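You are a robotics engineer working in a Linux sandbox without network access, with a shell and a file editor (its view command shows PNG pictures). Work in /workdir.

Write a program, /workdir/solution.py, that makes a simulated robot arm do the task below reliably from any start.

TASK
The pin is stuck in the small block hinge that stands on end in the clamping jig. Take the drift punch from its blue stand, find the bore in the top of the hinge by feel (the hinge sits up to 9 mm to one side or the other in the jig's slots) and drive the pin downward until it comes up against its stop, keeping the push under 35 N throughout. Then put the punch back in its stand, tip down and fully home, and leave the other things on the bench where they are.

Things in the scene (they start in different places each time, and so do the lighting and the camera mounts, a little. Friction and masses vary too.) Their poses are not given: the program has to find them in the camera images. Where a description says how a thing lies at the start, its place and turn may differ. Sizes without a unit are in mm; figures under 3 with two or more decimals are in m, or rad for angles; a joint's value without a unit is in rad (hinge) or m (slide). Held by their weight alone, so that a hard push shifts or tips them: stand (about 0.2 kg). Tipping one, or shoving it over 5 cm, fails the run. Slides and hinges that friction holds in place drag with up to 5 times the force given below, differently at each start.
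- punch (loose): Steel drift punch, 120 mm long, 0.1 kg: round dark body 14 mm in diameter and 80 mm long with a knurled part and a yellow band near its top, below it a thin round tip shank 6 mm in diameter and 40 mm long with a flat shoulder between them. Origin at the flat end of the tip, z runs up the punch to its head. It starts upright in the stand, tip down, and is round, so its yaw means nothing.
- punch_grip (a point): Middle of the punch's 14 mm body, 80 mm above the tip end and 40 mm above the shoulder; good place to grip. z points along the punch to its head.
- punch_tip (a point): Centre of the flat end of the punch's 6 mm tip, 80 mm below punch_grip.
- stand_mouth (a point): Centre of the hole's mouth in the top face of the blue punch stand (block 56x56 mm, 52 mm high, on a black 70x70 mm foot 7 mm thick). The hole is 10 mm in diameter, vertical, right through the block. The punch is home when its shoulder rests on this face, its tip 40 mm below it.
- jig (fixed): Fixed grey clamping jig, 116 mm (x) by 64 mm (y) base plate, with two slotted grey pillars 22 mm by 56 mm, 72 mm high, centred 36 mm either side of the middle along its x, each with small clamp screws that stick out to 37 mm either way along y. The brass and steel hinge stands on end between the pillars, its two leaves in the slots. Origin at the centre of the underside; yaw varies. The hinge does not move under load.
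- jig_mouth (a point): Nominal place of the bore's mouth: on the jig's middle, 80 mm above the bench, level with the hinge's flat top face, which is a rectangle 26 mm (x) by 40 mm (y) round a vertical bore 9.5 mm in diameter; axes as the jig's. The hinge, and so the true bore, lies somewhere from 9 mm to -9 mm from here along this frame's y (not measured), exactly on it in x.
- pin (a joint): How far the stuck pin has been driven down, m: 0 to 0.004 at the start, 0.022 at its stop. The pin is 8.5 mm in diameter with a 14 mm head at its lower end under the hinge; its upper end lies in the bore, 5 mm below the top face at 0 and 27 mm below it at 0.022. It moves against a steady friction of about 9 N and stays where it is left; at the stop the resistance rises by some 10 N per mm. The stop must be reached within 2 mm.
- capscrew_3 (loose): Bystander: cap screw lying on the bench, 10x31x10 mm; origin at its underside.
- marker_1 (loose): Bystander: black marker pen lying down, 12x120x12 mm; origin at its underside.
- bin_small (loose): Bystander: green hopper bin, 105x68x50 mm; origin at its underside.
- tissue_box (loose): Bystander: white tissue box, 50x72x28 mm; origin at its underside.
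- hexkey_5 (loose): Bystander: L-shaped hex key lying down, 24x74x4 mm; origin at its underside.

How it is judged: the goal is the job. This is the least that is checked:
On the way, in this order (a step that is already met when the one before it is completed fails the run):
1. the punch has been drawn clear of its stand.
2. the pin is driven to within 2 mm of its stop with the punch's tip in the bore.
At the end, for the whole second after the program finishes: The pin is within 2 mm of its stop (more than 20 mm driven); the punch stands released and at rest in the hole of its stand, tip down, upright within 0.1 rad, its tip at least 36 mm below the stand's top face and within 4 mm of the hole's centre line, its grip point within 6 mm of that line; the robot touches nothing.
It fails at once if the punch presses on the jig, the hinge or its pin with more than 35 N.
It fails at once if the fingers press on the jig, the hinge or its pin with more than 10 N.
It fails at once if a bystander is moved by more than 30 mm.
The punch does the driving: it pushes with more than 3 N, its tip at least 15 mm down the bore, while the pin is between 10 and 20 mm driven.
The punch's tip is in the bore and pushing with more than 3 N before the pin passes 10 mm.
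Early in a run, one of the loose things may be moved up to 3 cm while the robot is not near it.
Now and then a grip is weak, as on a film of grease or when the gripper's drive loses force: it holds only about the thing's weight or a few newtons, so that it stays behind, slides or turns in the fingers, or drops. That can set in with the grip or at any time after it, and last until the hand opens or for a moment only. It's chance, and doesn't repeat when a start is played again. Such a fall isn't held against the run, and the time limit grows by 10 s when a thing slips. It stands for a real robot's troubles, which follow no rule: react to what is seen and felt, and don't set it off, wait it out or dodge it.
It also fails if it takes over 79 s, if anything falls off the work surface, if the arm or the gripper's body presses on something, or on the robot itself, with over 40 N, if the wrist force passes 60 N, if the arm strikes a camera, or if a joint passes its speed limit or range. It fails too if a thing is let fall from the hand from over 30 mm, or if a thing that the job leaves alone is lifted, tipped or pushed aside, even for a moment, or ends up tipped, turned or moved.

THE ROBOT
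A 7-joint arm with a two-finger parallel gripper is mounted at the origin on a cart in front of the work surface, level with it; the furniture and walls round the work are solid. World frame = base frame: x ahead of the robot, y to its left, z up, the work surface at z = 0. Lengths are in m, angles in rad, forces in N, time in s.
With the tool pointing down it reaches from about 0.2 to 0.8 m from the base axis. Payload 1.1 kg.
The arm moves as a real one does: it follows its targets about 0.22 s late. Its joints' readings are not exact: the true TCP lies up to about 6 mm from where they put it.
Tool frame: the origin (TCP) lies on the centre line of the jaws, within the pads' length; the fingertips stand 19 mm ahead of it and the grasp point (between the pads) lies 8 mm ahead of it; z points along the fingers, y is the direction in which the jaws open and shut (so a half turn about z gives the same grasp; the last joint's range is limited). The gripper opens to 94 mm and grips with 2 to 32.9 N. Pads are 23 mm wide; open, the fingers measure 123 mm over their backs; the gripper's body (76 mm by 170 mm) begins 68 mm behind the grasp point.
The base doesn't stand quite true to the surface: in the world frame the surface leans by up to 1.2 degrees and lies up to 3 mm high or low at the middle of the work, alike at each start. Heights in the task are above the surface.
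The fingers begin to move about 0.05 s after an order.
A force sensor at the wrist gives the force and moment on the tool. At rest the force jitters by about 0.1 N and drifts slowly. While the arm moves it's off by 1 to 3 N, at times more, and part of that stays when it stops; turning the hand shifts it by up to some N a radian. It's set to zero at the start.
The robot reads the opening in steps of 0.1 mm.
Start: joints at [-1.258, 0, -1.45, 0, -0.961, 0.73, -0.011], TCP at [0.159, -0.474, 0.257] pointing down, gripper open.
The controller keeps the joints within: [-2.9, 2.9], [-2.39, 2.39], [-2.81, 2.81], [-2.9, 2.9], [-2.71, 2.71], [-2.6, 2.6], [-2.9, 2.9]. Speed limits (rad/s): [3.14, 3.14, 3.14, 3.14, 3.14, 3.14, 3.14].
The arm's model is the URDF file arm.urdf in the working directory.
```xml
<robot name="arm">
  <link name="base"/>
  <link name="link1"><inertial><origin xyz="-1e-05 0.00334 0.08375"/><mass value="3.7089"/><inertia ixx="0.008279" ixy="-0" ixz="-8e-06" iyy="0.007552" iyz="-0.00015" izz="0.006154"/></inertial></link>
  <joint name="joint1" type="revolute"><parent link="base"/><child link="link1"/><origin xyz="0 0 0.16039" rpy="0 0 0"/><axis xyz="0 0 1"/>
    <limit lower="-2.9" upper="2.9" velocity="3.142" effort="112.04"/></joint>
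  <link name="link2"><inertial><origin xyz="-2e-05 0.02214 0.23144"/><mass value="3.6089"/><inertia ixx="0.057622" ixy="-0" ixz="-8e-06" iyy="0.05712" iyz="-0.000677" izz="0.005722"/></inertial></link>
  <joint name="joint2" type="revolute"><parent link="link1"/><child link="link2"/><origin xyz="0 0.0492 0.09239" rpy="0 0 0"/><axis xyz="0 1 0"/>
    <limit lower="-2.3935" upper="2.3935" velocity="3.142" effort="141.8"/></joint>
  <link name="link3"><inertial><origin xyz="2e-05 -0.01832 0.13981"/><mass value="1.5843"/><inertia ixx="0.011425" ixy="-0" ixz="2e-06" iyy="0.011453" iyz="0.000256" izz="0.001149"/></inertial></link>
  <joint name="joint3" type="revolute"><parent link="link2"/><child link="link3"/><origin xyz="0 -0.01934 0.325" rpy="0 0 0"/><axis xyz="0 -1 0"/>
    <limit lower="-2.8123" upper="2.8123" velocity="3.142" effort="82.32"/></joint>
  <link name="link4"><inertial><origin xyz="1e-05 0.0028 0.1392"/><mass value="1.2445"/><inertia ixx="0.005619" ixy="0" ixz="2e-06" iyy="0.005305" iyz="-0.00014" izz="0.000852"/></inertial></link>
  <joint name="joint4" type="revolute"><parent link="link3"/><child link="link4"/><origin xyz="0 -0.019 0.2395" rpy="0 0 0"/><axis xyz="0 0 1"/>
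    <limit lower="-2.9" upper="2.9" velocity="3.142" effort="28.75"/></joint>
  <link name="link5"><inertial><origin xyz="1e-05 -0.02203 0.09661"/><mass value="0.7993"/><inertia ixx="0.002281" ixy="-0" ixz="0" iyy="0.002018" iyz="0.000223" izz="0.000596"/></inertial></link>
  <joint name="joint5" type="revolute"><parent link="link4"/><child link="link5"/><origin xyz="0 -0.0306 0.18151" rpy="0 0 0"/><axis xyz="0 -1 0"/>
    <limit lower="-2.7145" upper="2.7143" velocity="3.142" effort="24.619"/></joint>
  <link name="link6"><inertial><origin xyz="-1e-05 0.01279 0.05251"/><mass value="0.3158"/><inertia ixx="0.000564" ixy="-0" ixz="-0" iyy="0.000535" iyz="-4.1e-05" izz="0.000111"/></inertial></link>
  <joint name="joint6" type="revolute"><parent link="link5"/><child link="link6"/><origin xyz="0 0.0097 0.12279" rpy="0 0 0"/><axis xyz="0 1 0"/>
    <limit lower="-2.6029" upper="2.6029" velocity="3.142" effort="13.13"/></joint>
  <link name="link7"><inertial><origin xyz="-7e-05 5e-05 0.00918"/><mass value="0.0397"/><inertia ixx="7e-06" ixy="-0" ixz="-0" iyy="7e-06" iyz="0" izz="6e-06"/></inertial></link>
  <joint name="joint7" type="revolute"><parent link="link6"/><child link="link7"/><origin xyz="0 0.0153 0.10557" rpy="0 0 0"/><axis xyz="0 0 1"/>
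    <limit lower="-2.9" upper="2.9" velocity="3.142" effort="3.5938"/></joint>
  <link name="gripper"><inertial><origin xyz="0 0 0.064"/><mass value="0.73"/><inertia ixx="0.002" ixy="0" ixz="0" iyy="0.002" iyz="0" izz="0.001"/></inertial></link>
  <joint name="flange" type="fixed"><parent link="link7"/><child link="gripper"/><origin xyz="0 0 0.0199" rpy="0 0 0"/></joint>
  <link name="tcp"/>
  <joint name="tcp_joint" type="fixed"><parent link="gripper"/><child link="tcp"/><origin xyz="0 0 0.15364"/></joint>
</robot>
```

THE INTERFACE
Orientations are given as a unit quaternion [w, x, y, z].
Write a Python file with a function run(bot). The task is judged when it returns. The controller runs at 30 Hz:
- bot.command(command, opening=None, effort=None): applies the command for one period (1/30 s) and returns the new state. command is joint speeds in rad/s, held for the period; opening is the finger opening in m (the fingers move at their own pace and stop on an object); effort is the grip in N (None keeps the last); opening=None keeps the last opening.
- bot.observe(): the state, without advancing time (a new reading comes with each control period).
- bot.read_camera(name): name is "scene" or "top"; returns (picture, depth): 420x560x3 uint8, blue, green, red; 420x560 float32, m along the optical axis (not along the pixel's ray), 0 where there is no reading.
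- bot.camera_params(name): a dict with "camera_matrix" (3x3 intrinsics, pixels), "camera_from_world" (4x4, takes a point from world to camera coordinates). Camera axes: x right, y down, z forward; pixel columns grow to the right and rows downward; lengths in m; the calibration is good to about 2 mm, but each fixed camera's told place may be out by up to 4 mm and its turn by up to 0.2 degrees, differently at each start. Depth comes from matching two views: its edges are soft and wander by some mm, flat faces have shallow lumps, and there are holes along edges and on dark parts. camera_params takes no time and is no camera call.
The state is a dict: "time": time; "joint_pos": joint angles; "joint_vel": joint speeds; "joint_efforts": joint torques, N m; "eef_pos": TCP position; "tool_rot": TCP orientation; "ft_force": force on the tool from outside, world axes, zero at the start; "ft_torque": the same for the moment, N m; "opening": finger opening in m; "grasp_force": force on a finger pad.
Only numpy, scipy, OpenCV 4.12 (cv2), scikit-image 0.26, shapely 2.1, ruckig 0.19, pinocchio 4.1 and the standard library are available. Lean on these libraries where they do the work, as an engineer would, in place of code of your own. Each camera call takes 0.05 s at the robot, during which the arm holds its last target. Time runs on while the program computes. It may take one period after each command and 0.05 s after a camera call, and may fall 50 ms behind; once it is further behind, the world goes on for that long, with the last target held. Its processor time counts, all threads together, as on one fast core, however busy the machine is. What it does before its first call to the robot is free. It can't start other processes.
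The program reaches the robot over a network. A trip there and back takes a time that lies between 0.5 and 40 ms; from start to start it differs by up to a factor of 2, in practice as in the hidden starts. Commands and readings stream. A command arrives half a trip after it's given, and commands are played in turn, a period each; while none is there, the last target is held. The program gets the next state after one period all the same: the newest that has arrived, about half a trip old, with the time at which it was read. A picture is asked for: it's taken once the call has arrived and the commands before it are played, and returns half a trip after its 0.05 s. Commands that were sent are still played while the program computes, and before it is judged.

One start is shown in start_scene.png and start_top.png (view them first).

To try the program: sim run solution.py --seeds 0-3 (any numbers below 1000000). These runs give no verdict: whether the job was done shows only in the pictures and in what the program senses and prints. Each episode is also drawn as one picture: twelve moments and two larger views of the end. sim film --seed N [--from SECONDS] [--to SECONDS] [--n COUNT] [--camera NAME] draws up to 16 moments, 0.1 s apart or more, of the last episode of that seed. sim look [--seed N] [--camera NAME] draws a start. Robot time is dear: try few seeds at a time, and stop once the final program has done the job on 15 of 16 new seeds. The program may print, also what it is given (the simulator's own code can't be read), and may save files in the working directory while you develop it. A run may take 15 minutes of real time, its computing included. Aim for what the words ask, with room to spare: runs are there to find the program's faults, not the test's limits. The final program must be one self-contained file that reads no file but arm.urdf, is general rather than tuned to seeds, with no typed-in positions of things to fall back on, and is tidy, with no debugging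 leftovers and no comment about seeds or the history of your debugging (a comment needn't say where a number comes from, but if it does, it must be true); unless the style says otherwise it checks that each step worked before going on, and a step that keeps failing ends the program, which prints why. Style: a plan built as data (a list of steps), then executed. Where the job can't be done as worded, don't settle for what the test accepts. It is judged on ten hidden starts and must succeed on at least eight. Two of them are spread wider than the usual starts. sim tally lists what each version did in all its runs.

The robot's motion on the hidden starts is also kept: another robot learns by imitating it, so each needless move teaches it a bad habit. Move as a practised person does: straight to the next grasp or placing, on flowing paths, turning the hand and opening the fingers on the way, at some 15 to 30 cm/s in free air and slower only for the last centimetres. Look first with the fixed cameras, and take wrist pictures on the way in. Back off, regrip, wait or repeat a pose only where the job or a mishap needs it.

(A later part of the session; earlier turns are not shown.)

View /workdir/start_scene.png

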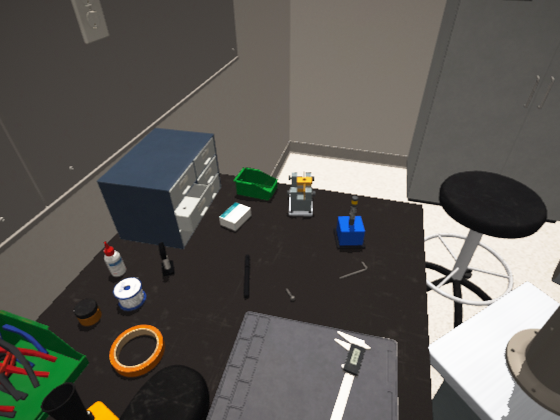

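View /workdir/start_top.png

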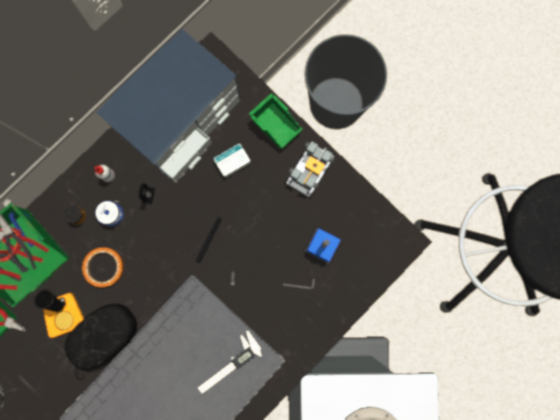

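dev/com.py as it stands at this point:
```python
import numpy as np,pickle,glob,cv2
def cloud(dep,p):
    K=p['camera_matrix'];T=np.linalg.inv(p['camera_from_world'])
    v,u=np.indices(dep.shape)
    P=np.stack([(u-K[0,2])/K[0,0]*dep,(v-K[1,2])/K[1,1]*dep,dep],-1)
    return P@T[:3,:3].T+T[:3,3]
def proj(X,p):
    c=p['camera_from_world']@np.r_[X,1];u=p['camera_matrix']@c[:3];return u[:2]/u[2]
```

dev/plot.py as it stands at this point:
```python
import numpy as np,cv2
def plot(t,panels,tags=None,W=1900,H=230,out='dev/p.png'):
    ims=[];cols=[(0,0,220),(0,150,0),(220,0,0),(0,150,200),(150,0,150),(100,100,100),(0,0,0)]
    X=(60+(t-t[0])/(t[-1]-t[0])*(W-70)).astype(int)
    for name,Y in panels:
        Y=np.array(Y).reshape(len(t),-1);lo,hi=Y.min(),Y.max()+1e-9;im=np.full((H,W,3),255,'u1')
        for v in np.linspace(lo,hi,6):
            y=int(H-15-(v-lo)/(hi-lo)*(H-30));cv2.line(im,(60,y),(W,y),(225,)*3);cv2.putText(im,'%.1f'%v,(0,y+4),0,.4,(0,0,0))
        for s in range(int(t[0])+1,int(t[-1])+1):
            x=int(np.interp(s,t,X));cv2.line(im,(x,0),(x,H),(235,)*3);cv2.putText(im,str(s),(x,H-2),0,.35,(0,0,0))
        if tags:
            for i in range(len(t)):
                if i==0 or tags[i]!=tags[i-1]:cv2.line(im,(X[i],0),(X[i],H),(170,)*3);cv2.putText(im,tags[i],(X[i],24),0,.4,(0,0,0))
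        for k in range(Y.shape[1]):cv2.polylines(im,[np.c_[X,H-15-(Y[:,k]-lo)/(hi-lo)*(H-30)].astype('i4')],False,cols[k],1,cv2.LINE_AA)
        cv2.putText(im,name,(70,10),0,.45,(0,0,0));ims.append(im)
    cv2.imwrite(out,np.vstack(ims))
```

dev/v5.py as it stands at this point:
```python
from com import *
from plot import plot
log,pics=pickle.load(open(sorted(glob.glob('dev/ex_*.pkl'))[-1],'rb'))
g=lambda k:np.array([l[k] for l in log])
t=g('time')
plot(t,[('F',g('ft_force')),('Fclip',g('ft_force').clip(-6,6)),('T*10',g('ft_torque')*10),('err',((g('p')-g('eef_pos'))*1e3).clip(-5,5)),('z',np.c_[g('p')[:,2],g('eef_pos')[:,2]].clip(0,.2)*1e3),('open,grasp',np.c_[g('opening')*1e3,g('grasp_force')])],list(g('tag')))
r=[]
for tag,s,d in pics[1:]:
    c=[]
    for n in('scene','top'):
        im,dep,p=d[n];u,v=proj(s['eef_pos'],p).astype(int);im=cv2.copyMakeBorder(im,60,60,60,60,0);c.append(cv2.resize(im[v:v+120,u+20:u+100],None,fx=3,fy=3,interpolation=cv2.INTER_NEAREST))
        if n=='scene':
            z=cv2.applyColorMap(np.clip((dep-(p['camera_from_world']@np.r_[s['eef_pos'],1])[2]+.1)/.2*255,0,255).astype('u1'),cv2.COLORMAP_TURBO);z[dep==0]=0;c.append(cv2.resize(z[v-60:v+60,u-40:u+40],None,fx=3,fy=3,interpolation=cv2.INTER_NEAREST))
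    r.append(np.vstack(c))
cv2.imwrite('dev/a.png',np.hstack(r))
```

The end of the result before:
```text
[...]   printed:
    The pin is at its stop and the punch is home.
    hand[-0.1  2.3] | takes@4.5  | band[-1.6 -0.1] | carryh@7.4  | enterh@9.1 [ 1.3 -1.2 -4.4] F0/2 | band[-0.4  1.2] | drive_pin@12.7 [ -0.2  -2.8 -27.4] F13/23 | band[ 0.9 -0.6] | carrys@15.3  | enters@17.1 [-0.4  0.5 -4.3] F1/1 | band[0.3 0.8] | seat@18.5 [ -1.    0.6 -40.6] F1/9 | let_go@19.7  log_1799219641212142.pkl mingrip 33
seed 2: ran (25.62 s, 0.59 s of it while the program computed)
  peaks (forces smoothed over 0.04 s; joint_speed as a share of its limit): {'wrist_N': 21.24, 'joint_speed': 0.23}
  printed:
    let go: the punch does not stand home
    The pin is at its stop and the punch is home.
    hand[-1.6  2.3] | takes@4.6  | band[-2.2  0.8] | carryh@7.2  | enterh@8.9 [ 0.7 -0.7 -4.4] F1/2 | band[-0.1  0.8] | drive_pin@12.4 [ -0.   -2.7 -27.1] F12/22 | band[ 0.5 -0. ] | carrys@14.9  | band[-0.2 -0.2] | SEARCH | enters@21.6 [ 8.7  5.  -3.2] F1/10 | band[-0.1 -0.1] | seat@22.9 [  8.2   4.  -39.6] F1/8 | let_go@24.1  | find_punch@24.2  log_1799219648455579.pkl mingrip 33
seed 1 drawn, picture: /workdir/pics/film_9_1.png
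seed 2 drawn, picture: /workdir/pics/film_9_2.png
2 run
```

```bash
cd /workdir; cat > dev/show.py <<'E'
import sys
from com import *
from plot import plot
f=sys.argv[1] if len(sys.argv)>1 and sys.argv[1]!='-' else sorted(glob.glob('dev/log_*.pkl'))[-1]
log,pics=pickle.load(open(f,'rb'))
a,b=(float(sys.argv[2]),float(sys.argv[3])) if len(sys.argv)>3 else (0,99)
L=[l for l in log if a<=l['time']<=b]
g=lambda k:np.array([l[k] for l in L]);t=g('time');E=g('eef_pos')
sp=np.linalg.norm(np.gradient(E,axis=0),axis=1)/np.gradient(t)*1e3
rel=np.array([min([(l['eef_pos']-m)[:2] for m in l['mouth'].values()],key=np.linalg.norm) for l in L])*1e3
plot(t,[('F',g('ft_force')-g('f0')),('speed',sp),('xy rel',rel.clip(-12,12)),('err',((g('p')-E)*1e3).clip(-6,6)),('z',E[:,2]*1e3),('open,grasp',np.c_[g('opening')*1e3,g('grasp_force')].clip(0,55))],list(g('tag')),H=200)
r=[]
for tag,s,d,s2 in pics:
    n=list(d)[0]
    if n=='top':continue
    im=cv2.resize(d[n][0][130:300,200:450],None,fx=2,fy=2,interpolation=cv2.INTER_NEAREST);cv2.putText(im,'%s %.1f'%(tag,s['time']),(5,20),0,.6,(0,0,255),2);r.append(im)
r=r[:16]
while len(r)%4:r.append(r[0]*0)
cv2.imwrite('dev/a.png',np.vstack([np.hstack(r[i:i+4]) for i in range(0,len(r),4)]))
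E
python dev/show.py dev/log_1799219648455579.pkl
```

View /workdir/dev/a.png

View /workdir/dev/p.png

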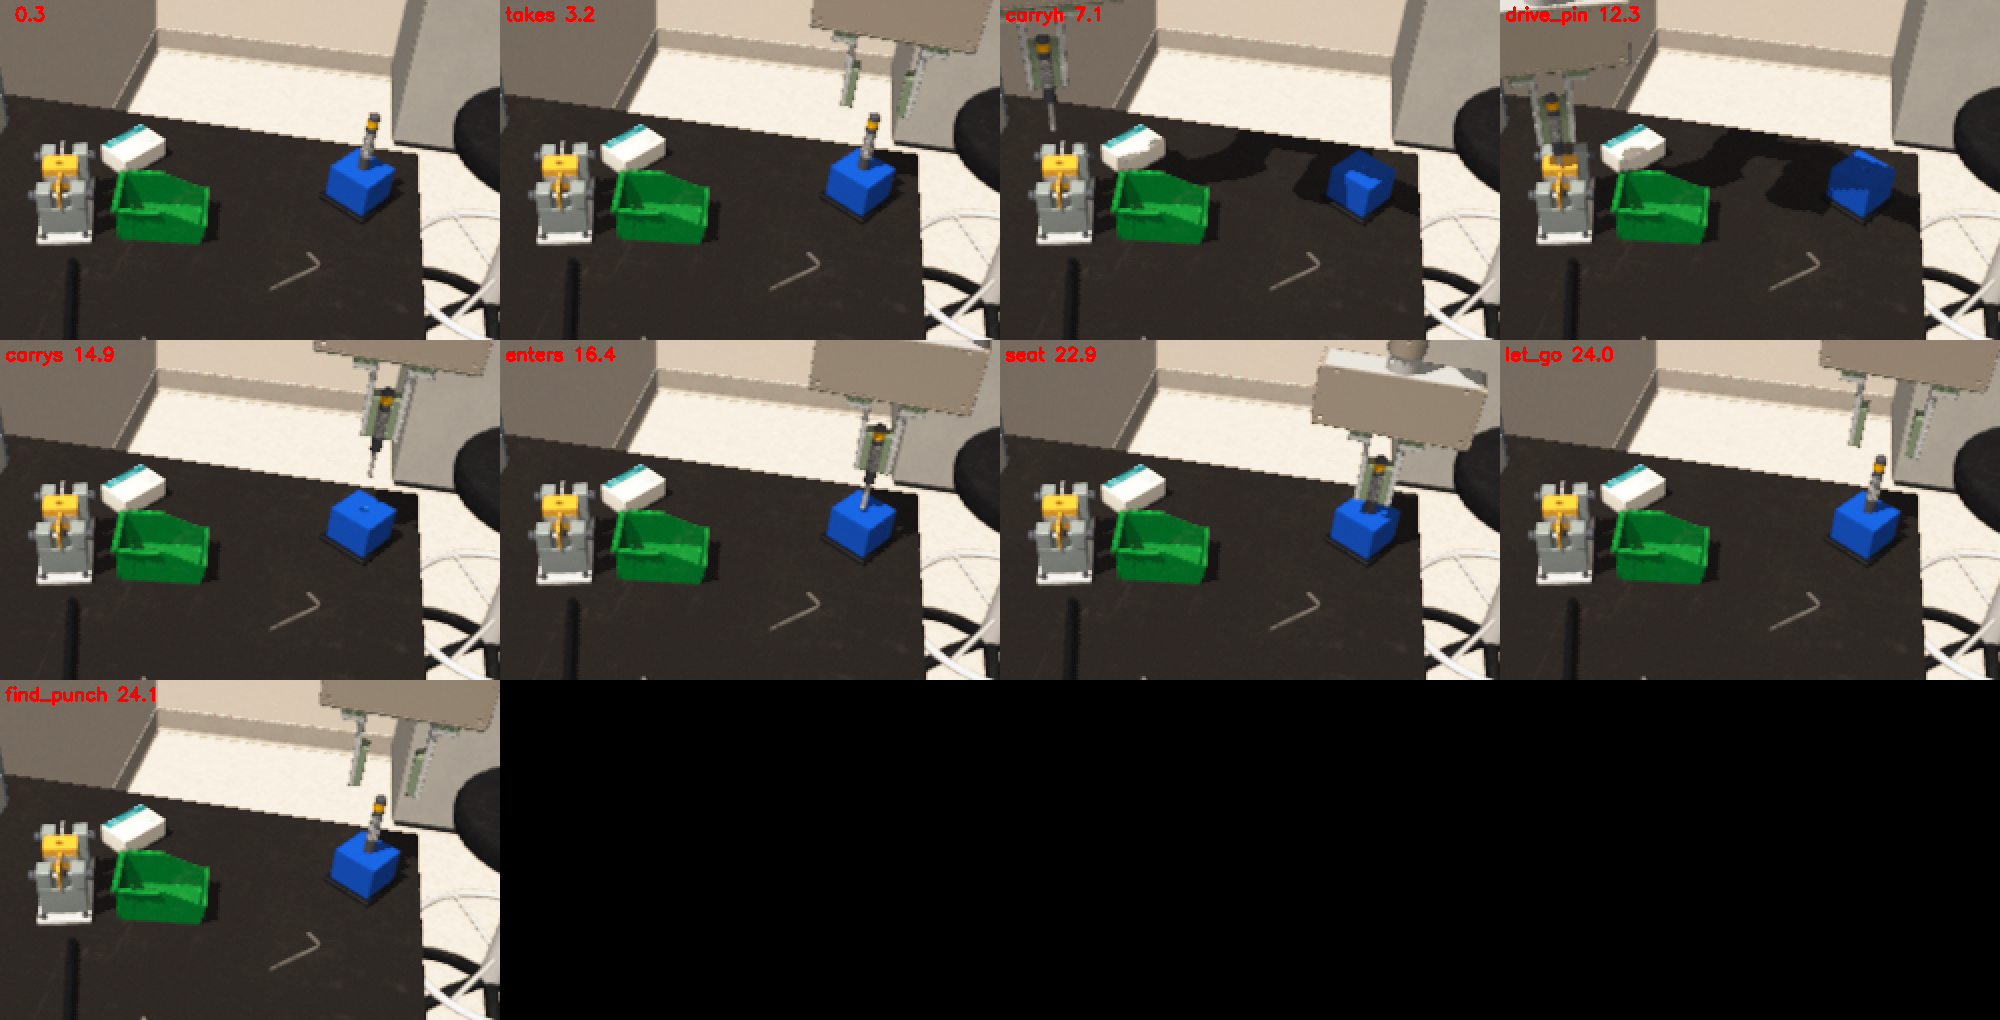

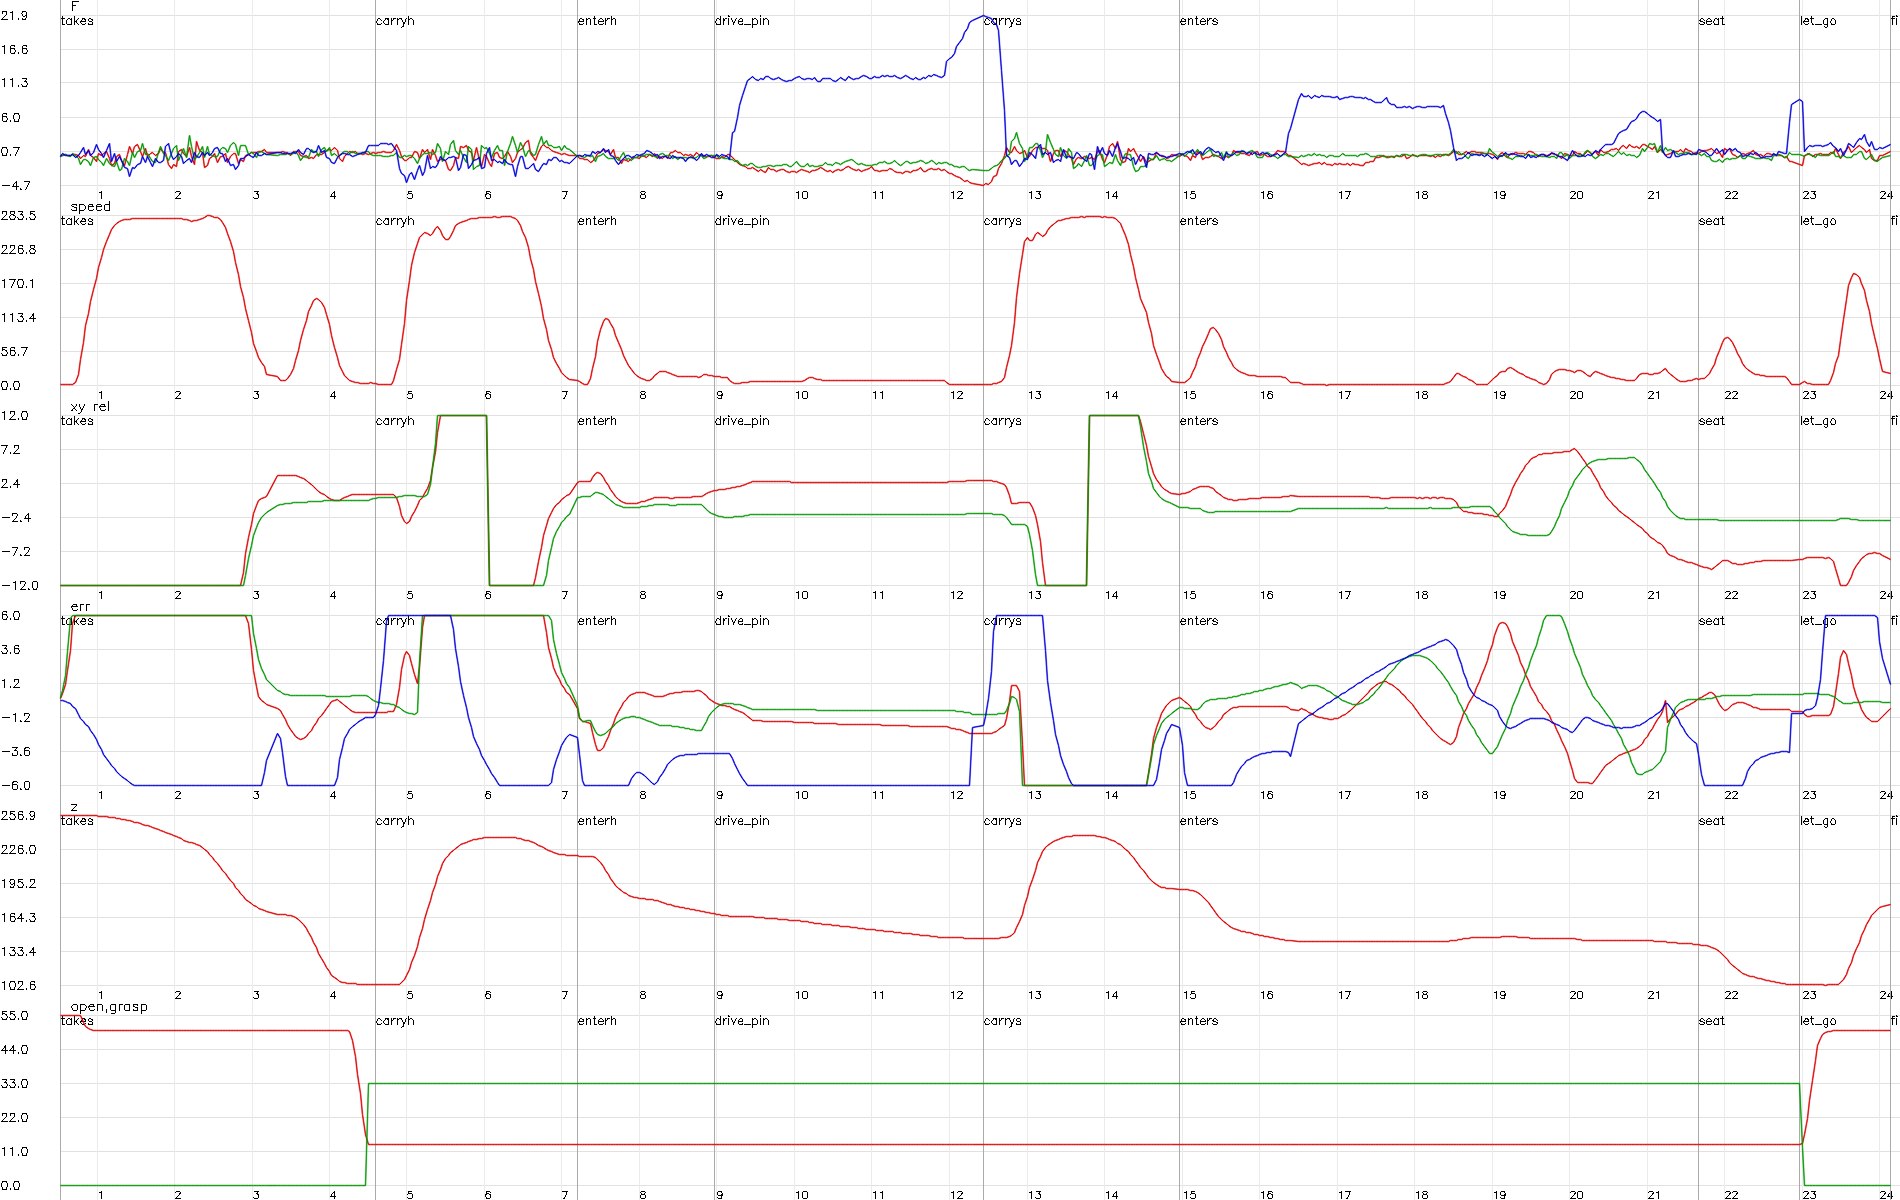

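```bash
cd /workdir; cat > dev/v8.py <<'E'
from com import *
from plot import plot
import pinocchio as pin
np.set_printoptions(suppress=True,precision=2,linewidth=200)
m=pin.buildModelFromUrdf('arm.urdf');d=m.createData()
log,pics=pickle.load(open(sorted(glob.glob('dev/ex_*.pkl'))[0],'rb'))
g=lambda k:np.array([l[k] for l in log]);t=g('time')
G=np.array([pin.computeGeneralizedGravity(m,d,q).copy() for q in g('joint_pos')])
e=(g('q')-g('joint_pos'))*1e3;T=g('joint_efforts')-G
plot(t,[('j%d tau, err mrad, vel*100'%(j+1),np.c_[T[:,j],e[:,j].clip(-12,12),(g('joint_vel')[:,j]*100).clip(-8,8)]) for j in(0,1,2,3,4,5)],list(g('tag')),out='dev/a.png')
log,pics=pickle.load(open('dev/log_1799219648455579.pkl','rb'));log=[l for l in log if 14.5<l['time']<23];t=g('time')
G=np.array([pin.computeGeneralizedGravity(m,d,q).copy() for q in g('joint_pos')]);T=g('joint_efforts')-G
plot(t,[('j%d tau, vel*100'%(j+1),np.c_[T[:,j],(g('joint_vel')[:,j]*100).clip(-8,8)]) for j in(0,1,2,4,5)]+[('F',g('ft_force')-g('f0'))],list(g('tag')),H=180)
E
python dev/v8.py
```

View /workdir/dev/a.png

View /workdir/dev/p.png

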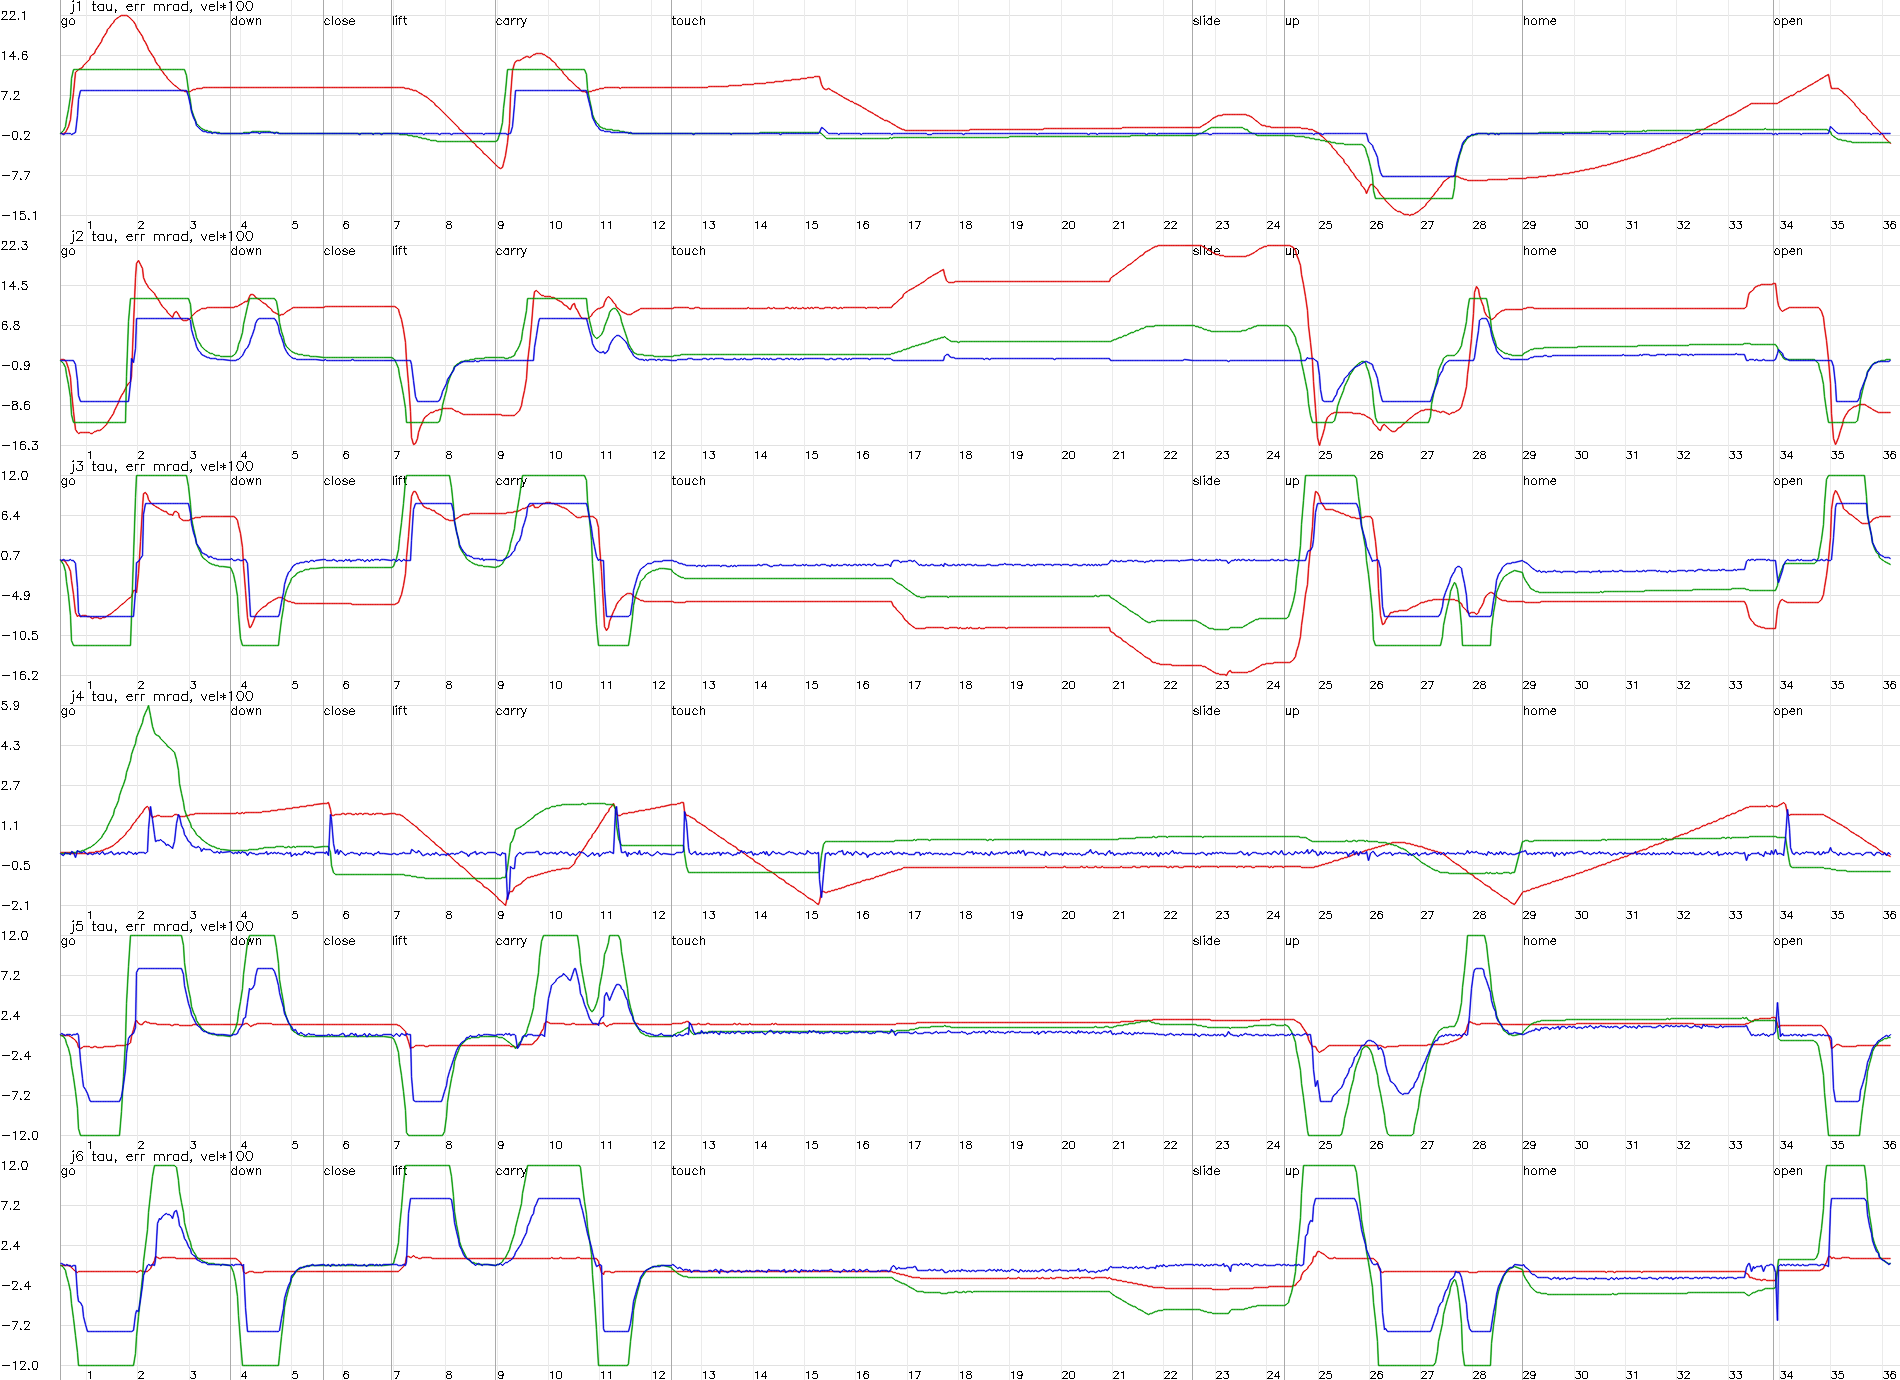

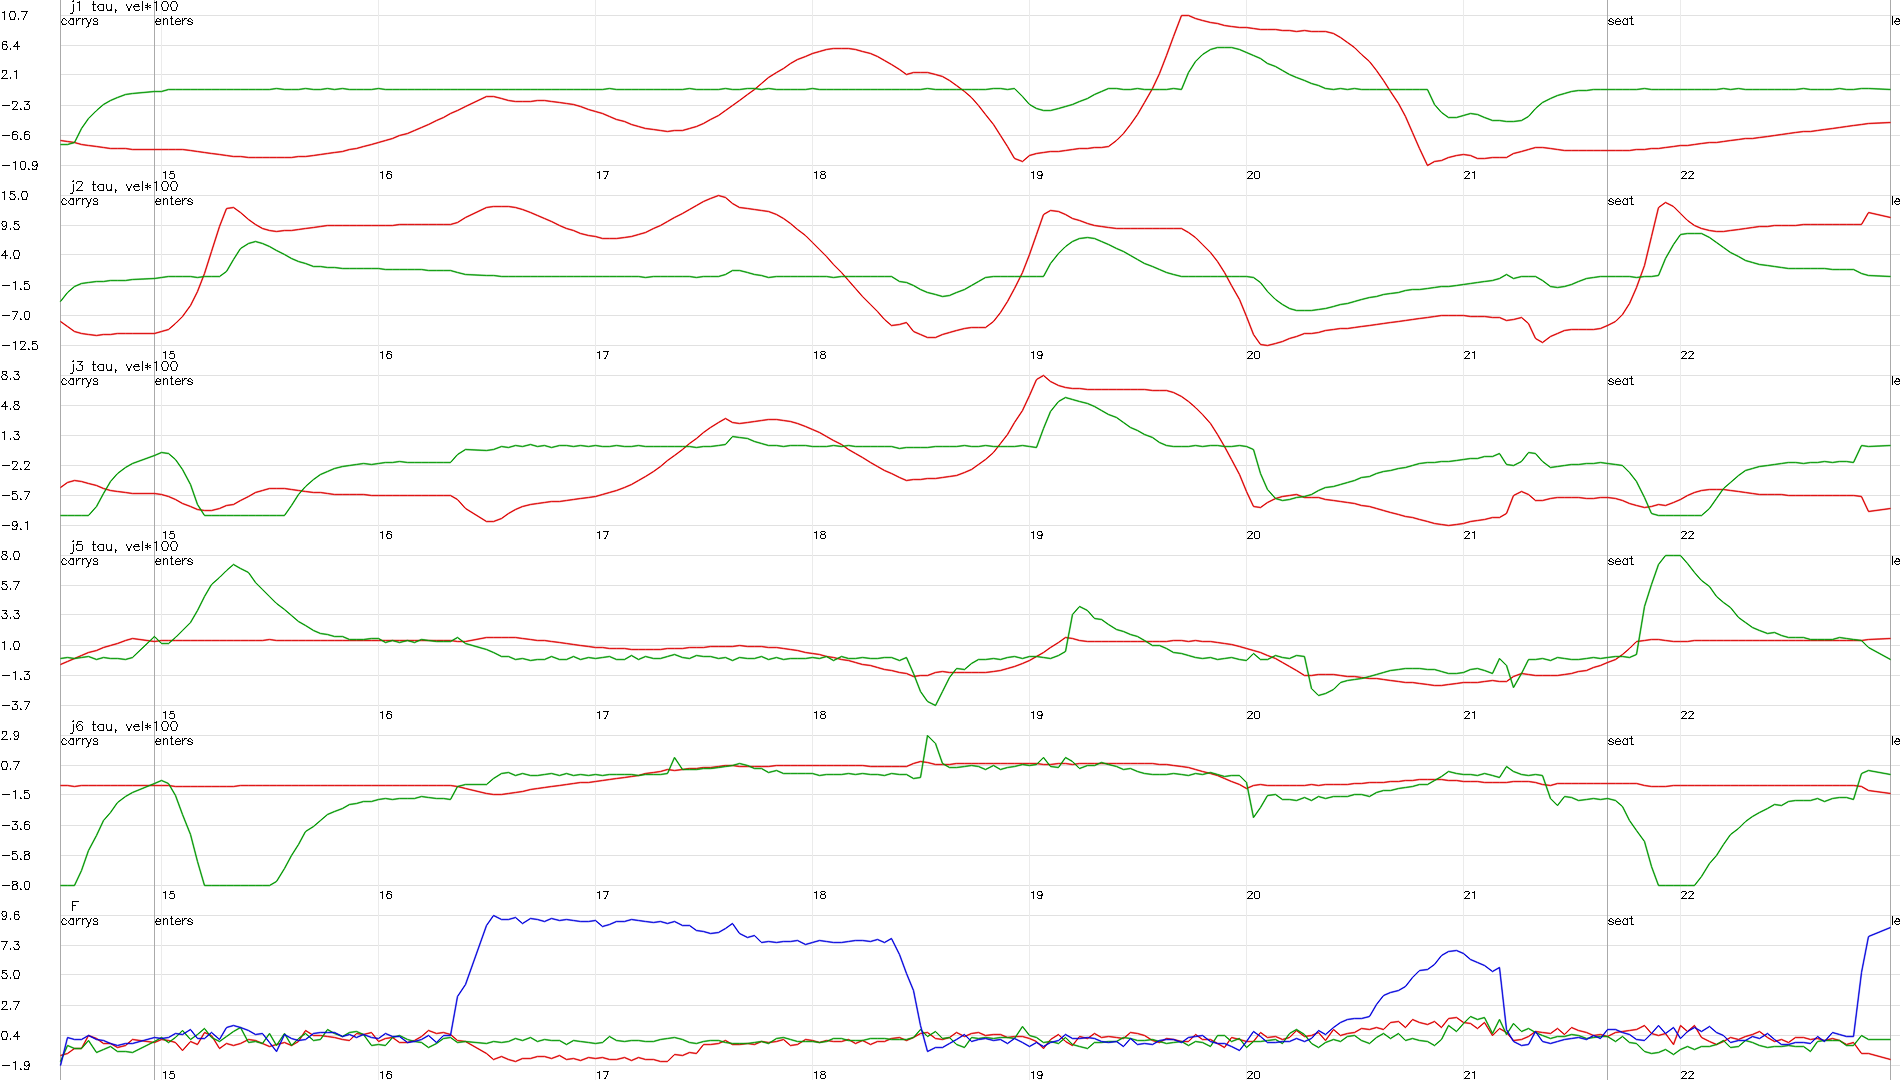

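```bash
cd /workdir; cat > dev/v9.py <<'E'
from com import *
import pinocchio as pin
from scipy.optimize import least_squares
np.set_printoptions(suppress=True,precision=3,linewidth=200)
m=pin.buildModelFromUrdf('arm.urdf');d=m.createData()
log,pics=pickle.load(open(sorted(glob.glob('dev/ex_*.pkl'))[0],'rb'))
g=lambda k:np.array([l[k] for l in log]);t=g('time');Q=g('joint_pos');U=g('q');V=g('joint_vel')
G=np.array([pin.computeGeneralizedGravity(m,d,q).copy() for q in Q]);T=g('joint_efforts')-G
tt=np.arange(t[0],t[-1],1/300)
from scipy.signal import lfilter
def filt(u,dl,tau):
    x=np.interp(tt-dl,t,u)-u[0];a=np.exp(-1/300/tau);return np.interp(t,tt,lfilter([1-a],[1,-a],x))+u[0]
free=(g('ft_force')[:,2]<2.5)&(np.r_[np.diff(t),1]<.04)
for j in range(7):
    def res(x,ret=False):
        e=filt(U[:,j],*x)-Q[:,j];ed=np.gradient(e,t);I=np.r_[0,np.cumsum((e[1:]+e[:-1])/2*np.diff(t))]
        n=6;k=np.array([free[i:i+n+1].all() and abs(V[i:i+n+1,j]).max()<.15 for i in range(len(t)-n)])
        D=lambda a:(a[n:]-a[:-n])[k]
        A=np.c_[D(e),D(I),D(ed),np.ones(k.sum())];c=np.linalg.lstsq(A,D(T[:,j]),rcond=None)[0]
        return (c,np.std(A@c-D(T[:,j])),np.std(D(T[:,j]))) if ret else A@c-D(T[:,j])
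    r=least_squares(res,[.12,.12],diff_step=1e-2);c,s,s0=res(r.x,True)
    sl=(abs(V[:,j])>.004)&(abs(V[:,j])<.04)&free
    fp,fn=np.median(T[sl&(V[:,j]>0),j]),np.median(T[sl&(V[:,j]<0),j])
    print(j+1,r.x,c,round(s,2),round(s0,2),'Fc',round(fp,2),round(fn,2),'play mrad',round((fp-fn)/2/c[0]*1e3,2),'rate',round(c[1]/c[0],2))
for f in sorted(glob.glob('dev/log_*.pkl')):
    log,pics=pickle.load(open(f,'rb'));Q=g('joint_pos');V=g('joint_vel');G=np.array([pin.computeGeneralizedGravity(m,d,q).copy() for q in Q]);T=g('joint_efforts')-G
    print([round(float(np.median(abs(T[(abs(V[:,j])>.004)&(abs(V[:,j])<.04)&(g('ft_force')[:,2]<2.5),j]))),2) for j in range(7)])
    for l in log[::25]: print('   ',l['tag'],l['joint_pos']) if f==sorted(glob.glob('dev/log_*.pkl'))[0] else 0
E
python dev/v9.py 2>/dev/null
```

```text
1 [0.088 0.127] [1581.241 6493.236  144.641    0.011] 0.09 2.15 Fc 8.44 -8.65 play mrad 5.4 rate 4.11
2 [0.091 0.128] [1799.451 6142.789  151.996   -0.903] 1.16 4.23 Fc 9.98 -10.13 play mrad 5.59 rate 3.41
3 [0.077 0.151] [1285.323 3195.055   68.404    0.589] 0.37 3.14 Fc 6.14 -5.86 play mrad 4.67 rate 2.49
4 [0.406 0.318] [ 348.267 1384.911   17.147   -0.018] 0.11 0.24 Fc 1.51 -1.53 play mrad 4.36 rate 3.98
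5 [0.067 0.149] [273.467 665.381  12.183   0.007] 0.2 0.46 Fc 1.32 -1.25 play mrad 4.69 rate 2.43
6 [0.078 0.143] [390.622 893.483   5.645  -0.01 ] 0.12 0.33 Fc 0.79 -0.79 play mrad 2.02 rate 2.29
7 [0.133 0.122] [  0.813 226.176  -6.449   0.001] 0.03 0.03 Fc 0.21 -0.21 play mrad 254.2 rate 278.04
[8.58, 9.51, 5.64, 1.53, 1.34, 0.8, 0.21]
    takes [-1.258  0.001 -1.452  0.    -0.961  0.73  -0.011]
    takes [-1.057 -0.183 -1.621  0.    -1.031  0.672  0.154]
    takes [-0.502 -0.336 -1.78   0.    -1.089  0.612  0.526]
    takes [-0.077 -0.183 -1.783  0.005 -0.988  0.552  0.85 ]
    takes [-0.069 -0.137 -1.866  0.007 -0.938  0.48   0.856]
    carryh [-0.069 -0.123 -1.888  0.007 -0.922  0.458  0.855]
    carryh [ 0.047 -0.101 -1.602  0.007 -0.984  0.655  0.907]
    carryh [ 0.355  0.36  -1.114  0.009 -0.818  0.848  0.818]
    enterh [ 0.435  0.554 -0.914  0.009 -0.735  0.938  0.826]
    enterh [ 0.435  0.554 -0.991  0.009 -0.722  0.873  0.824]
    enterh [ 0.432  0.562 -1.005  0.009 -0.716  0.858  0.822]
    drive_pin [ 0.432  0.563 -1.014  0.009 -0.713  0.847  0.822]
    drive_pin [ 0.432  0.565 -1.024  0.009 -0.71   0.837  0.822]
    drive_pin [ 0.432  0.568 -1.033  0.009 -0.707  0.828  0.822]
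    drive_pin [ 0.432  0.57  -1.041  0.009 -0.704  0.819  0.822]
    carrys [ 0.432  0.552 -0.971  0.01  -0.733  0.893  0.823]
    carrys [ 0.213  0.074 -1.417  0.01  -0.92   0.726  0.893]
    carrys [-0.067 -0.19  -1.748  0.01  -1.005  0.583  0.861]
    enters [-0.073 -0.177 -1.813  0.007 -0.977  0.532  0.857]
    enters [-0.073 -0.165 -1.836  0.007 -0.964  0.51   0.86 ]
    seat [-0.068 -0.141 -1.878  0.007 -0.937  0.473  0.861]
    let_go [-0.068 -0.13  -1.894  0.007 -0.924  0.457  0.861]
    let_go [-0.068 -0.178 -1.806  0.007 -0.977  0.539  0.861]
[8.61, 9.68, 5.69, 1.52, 1.34, 0.8, 0.21]
```

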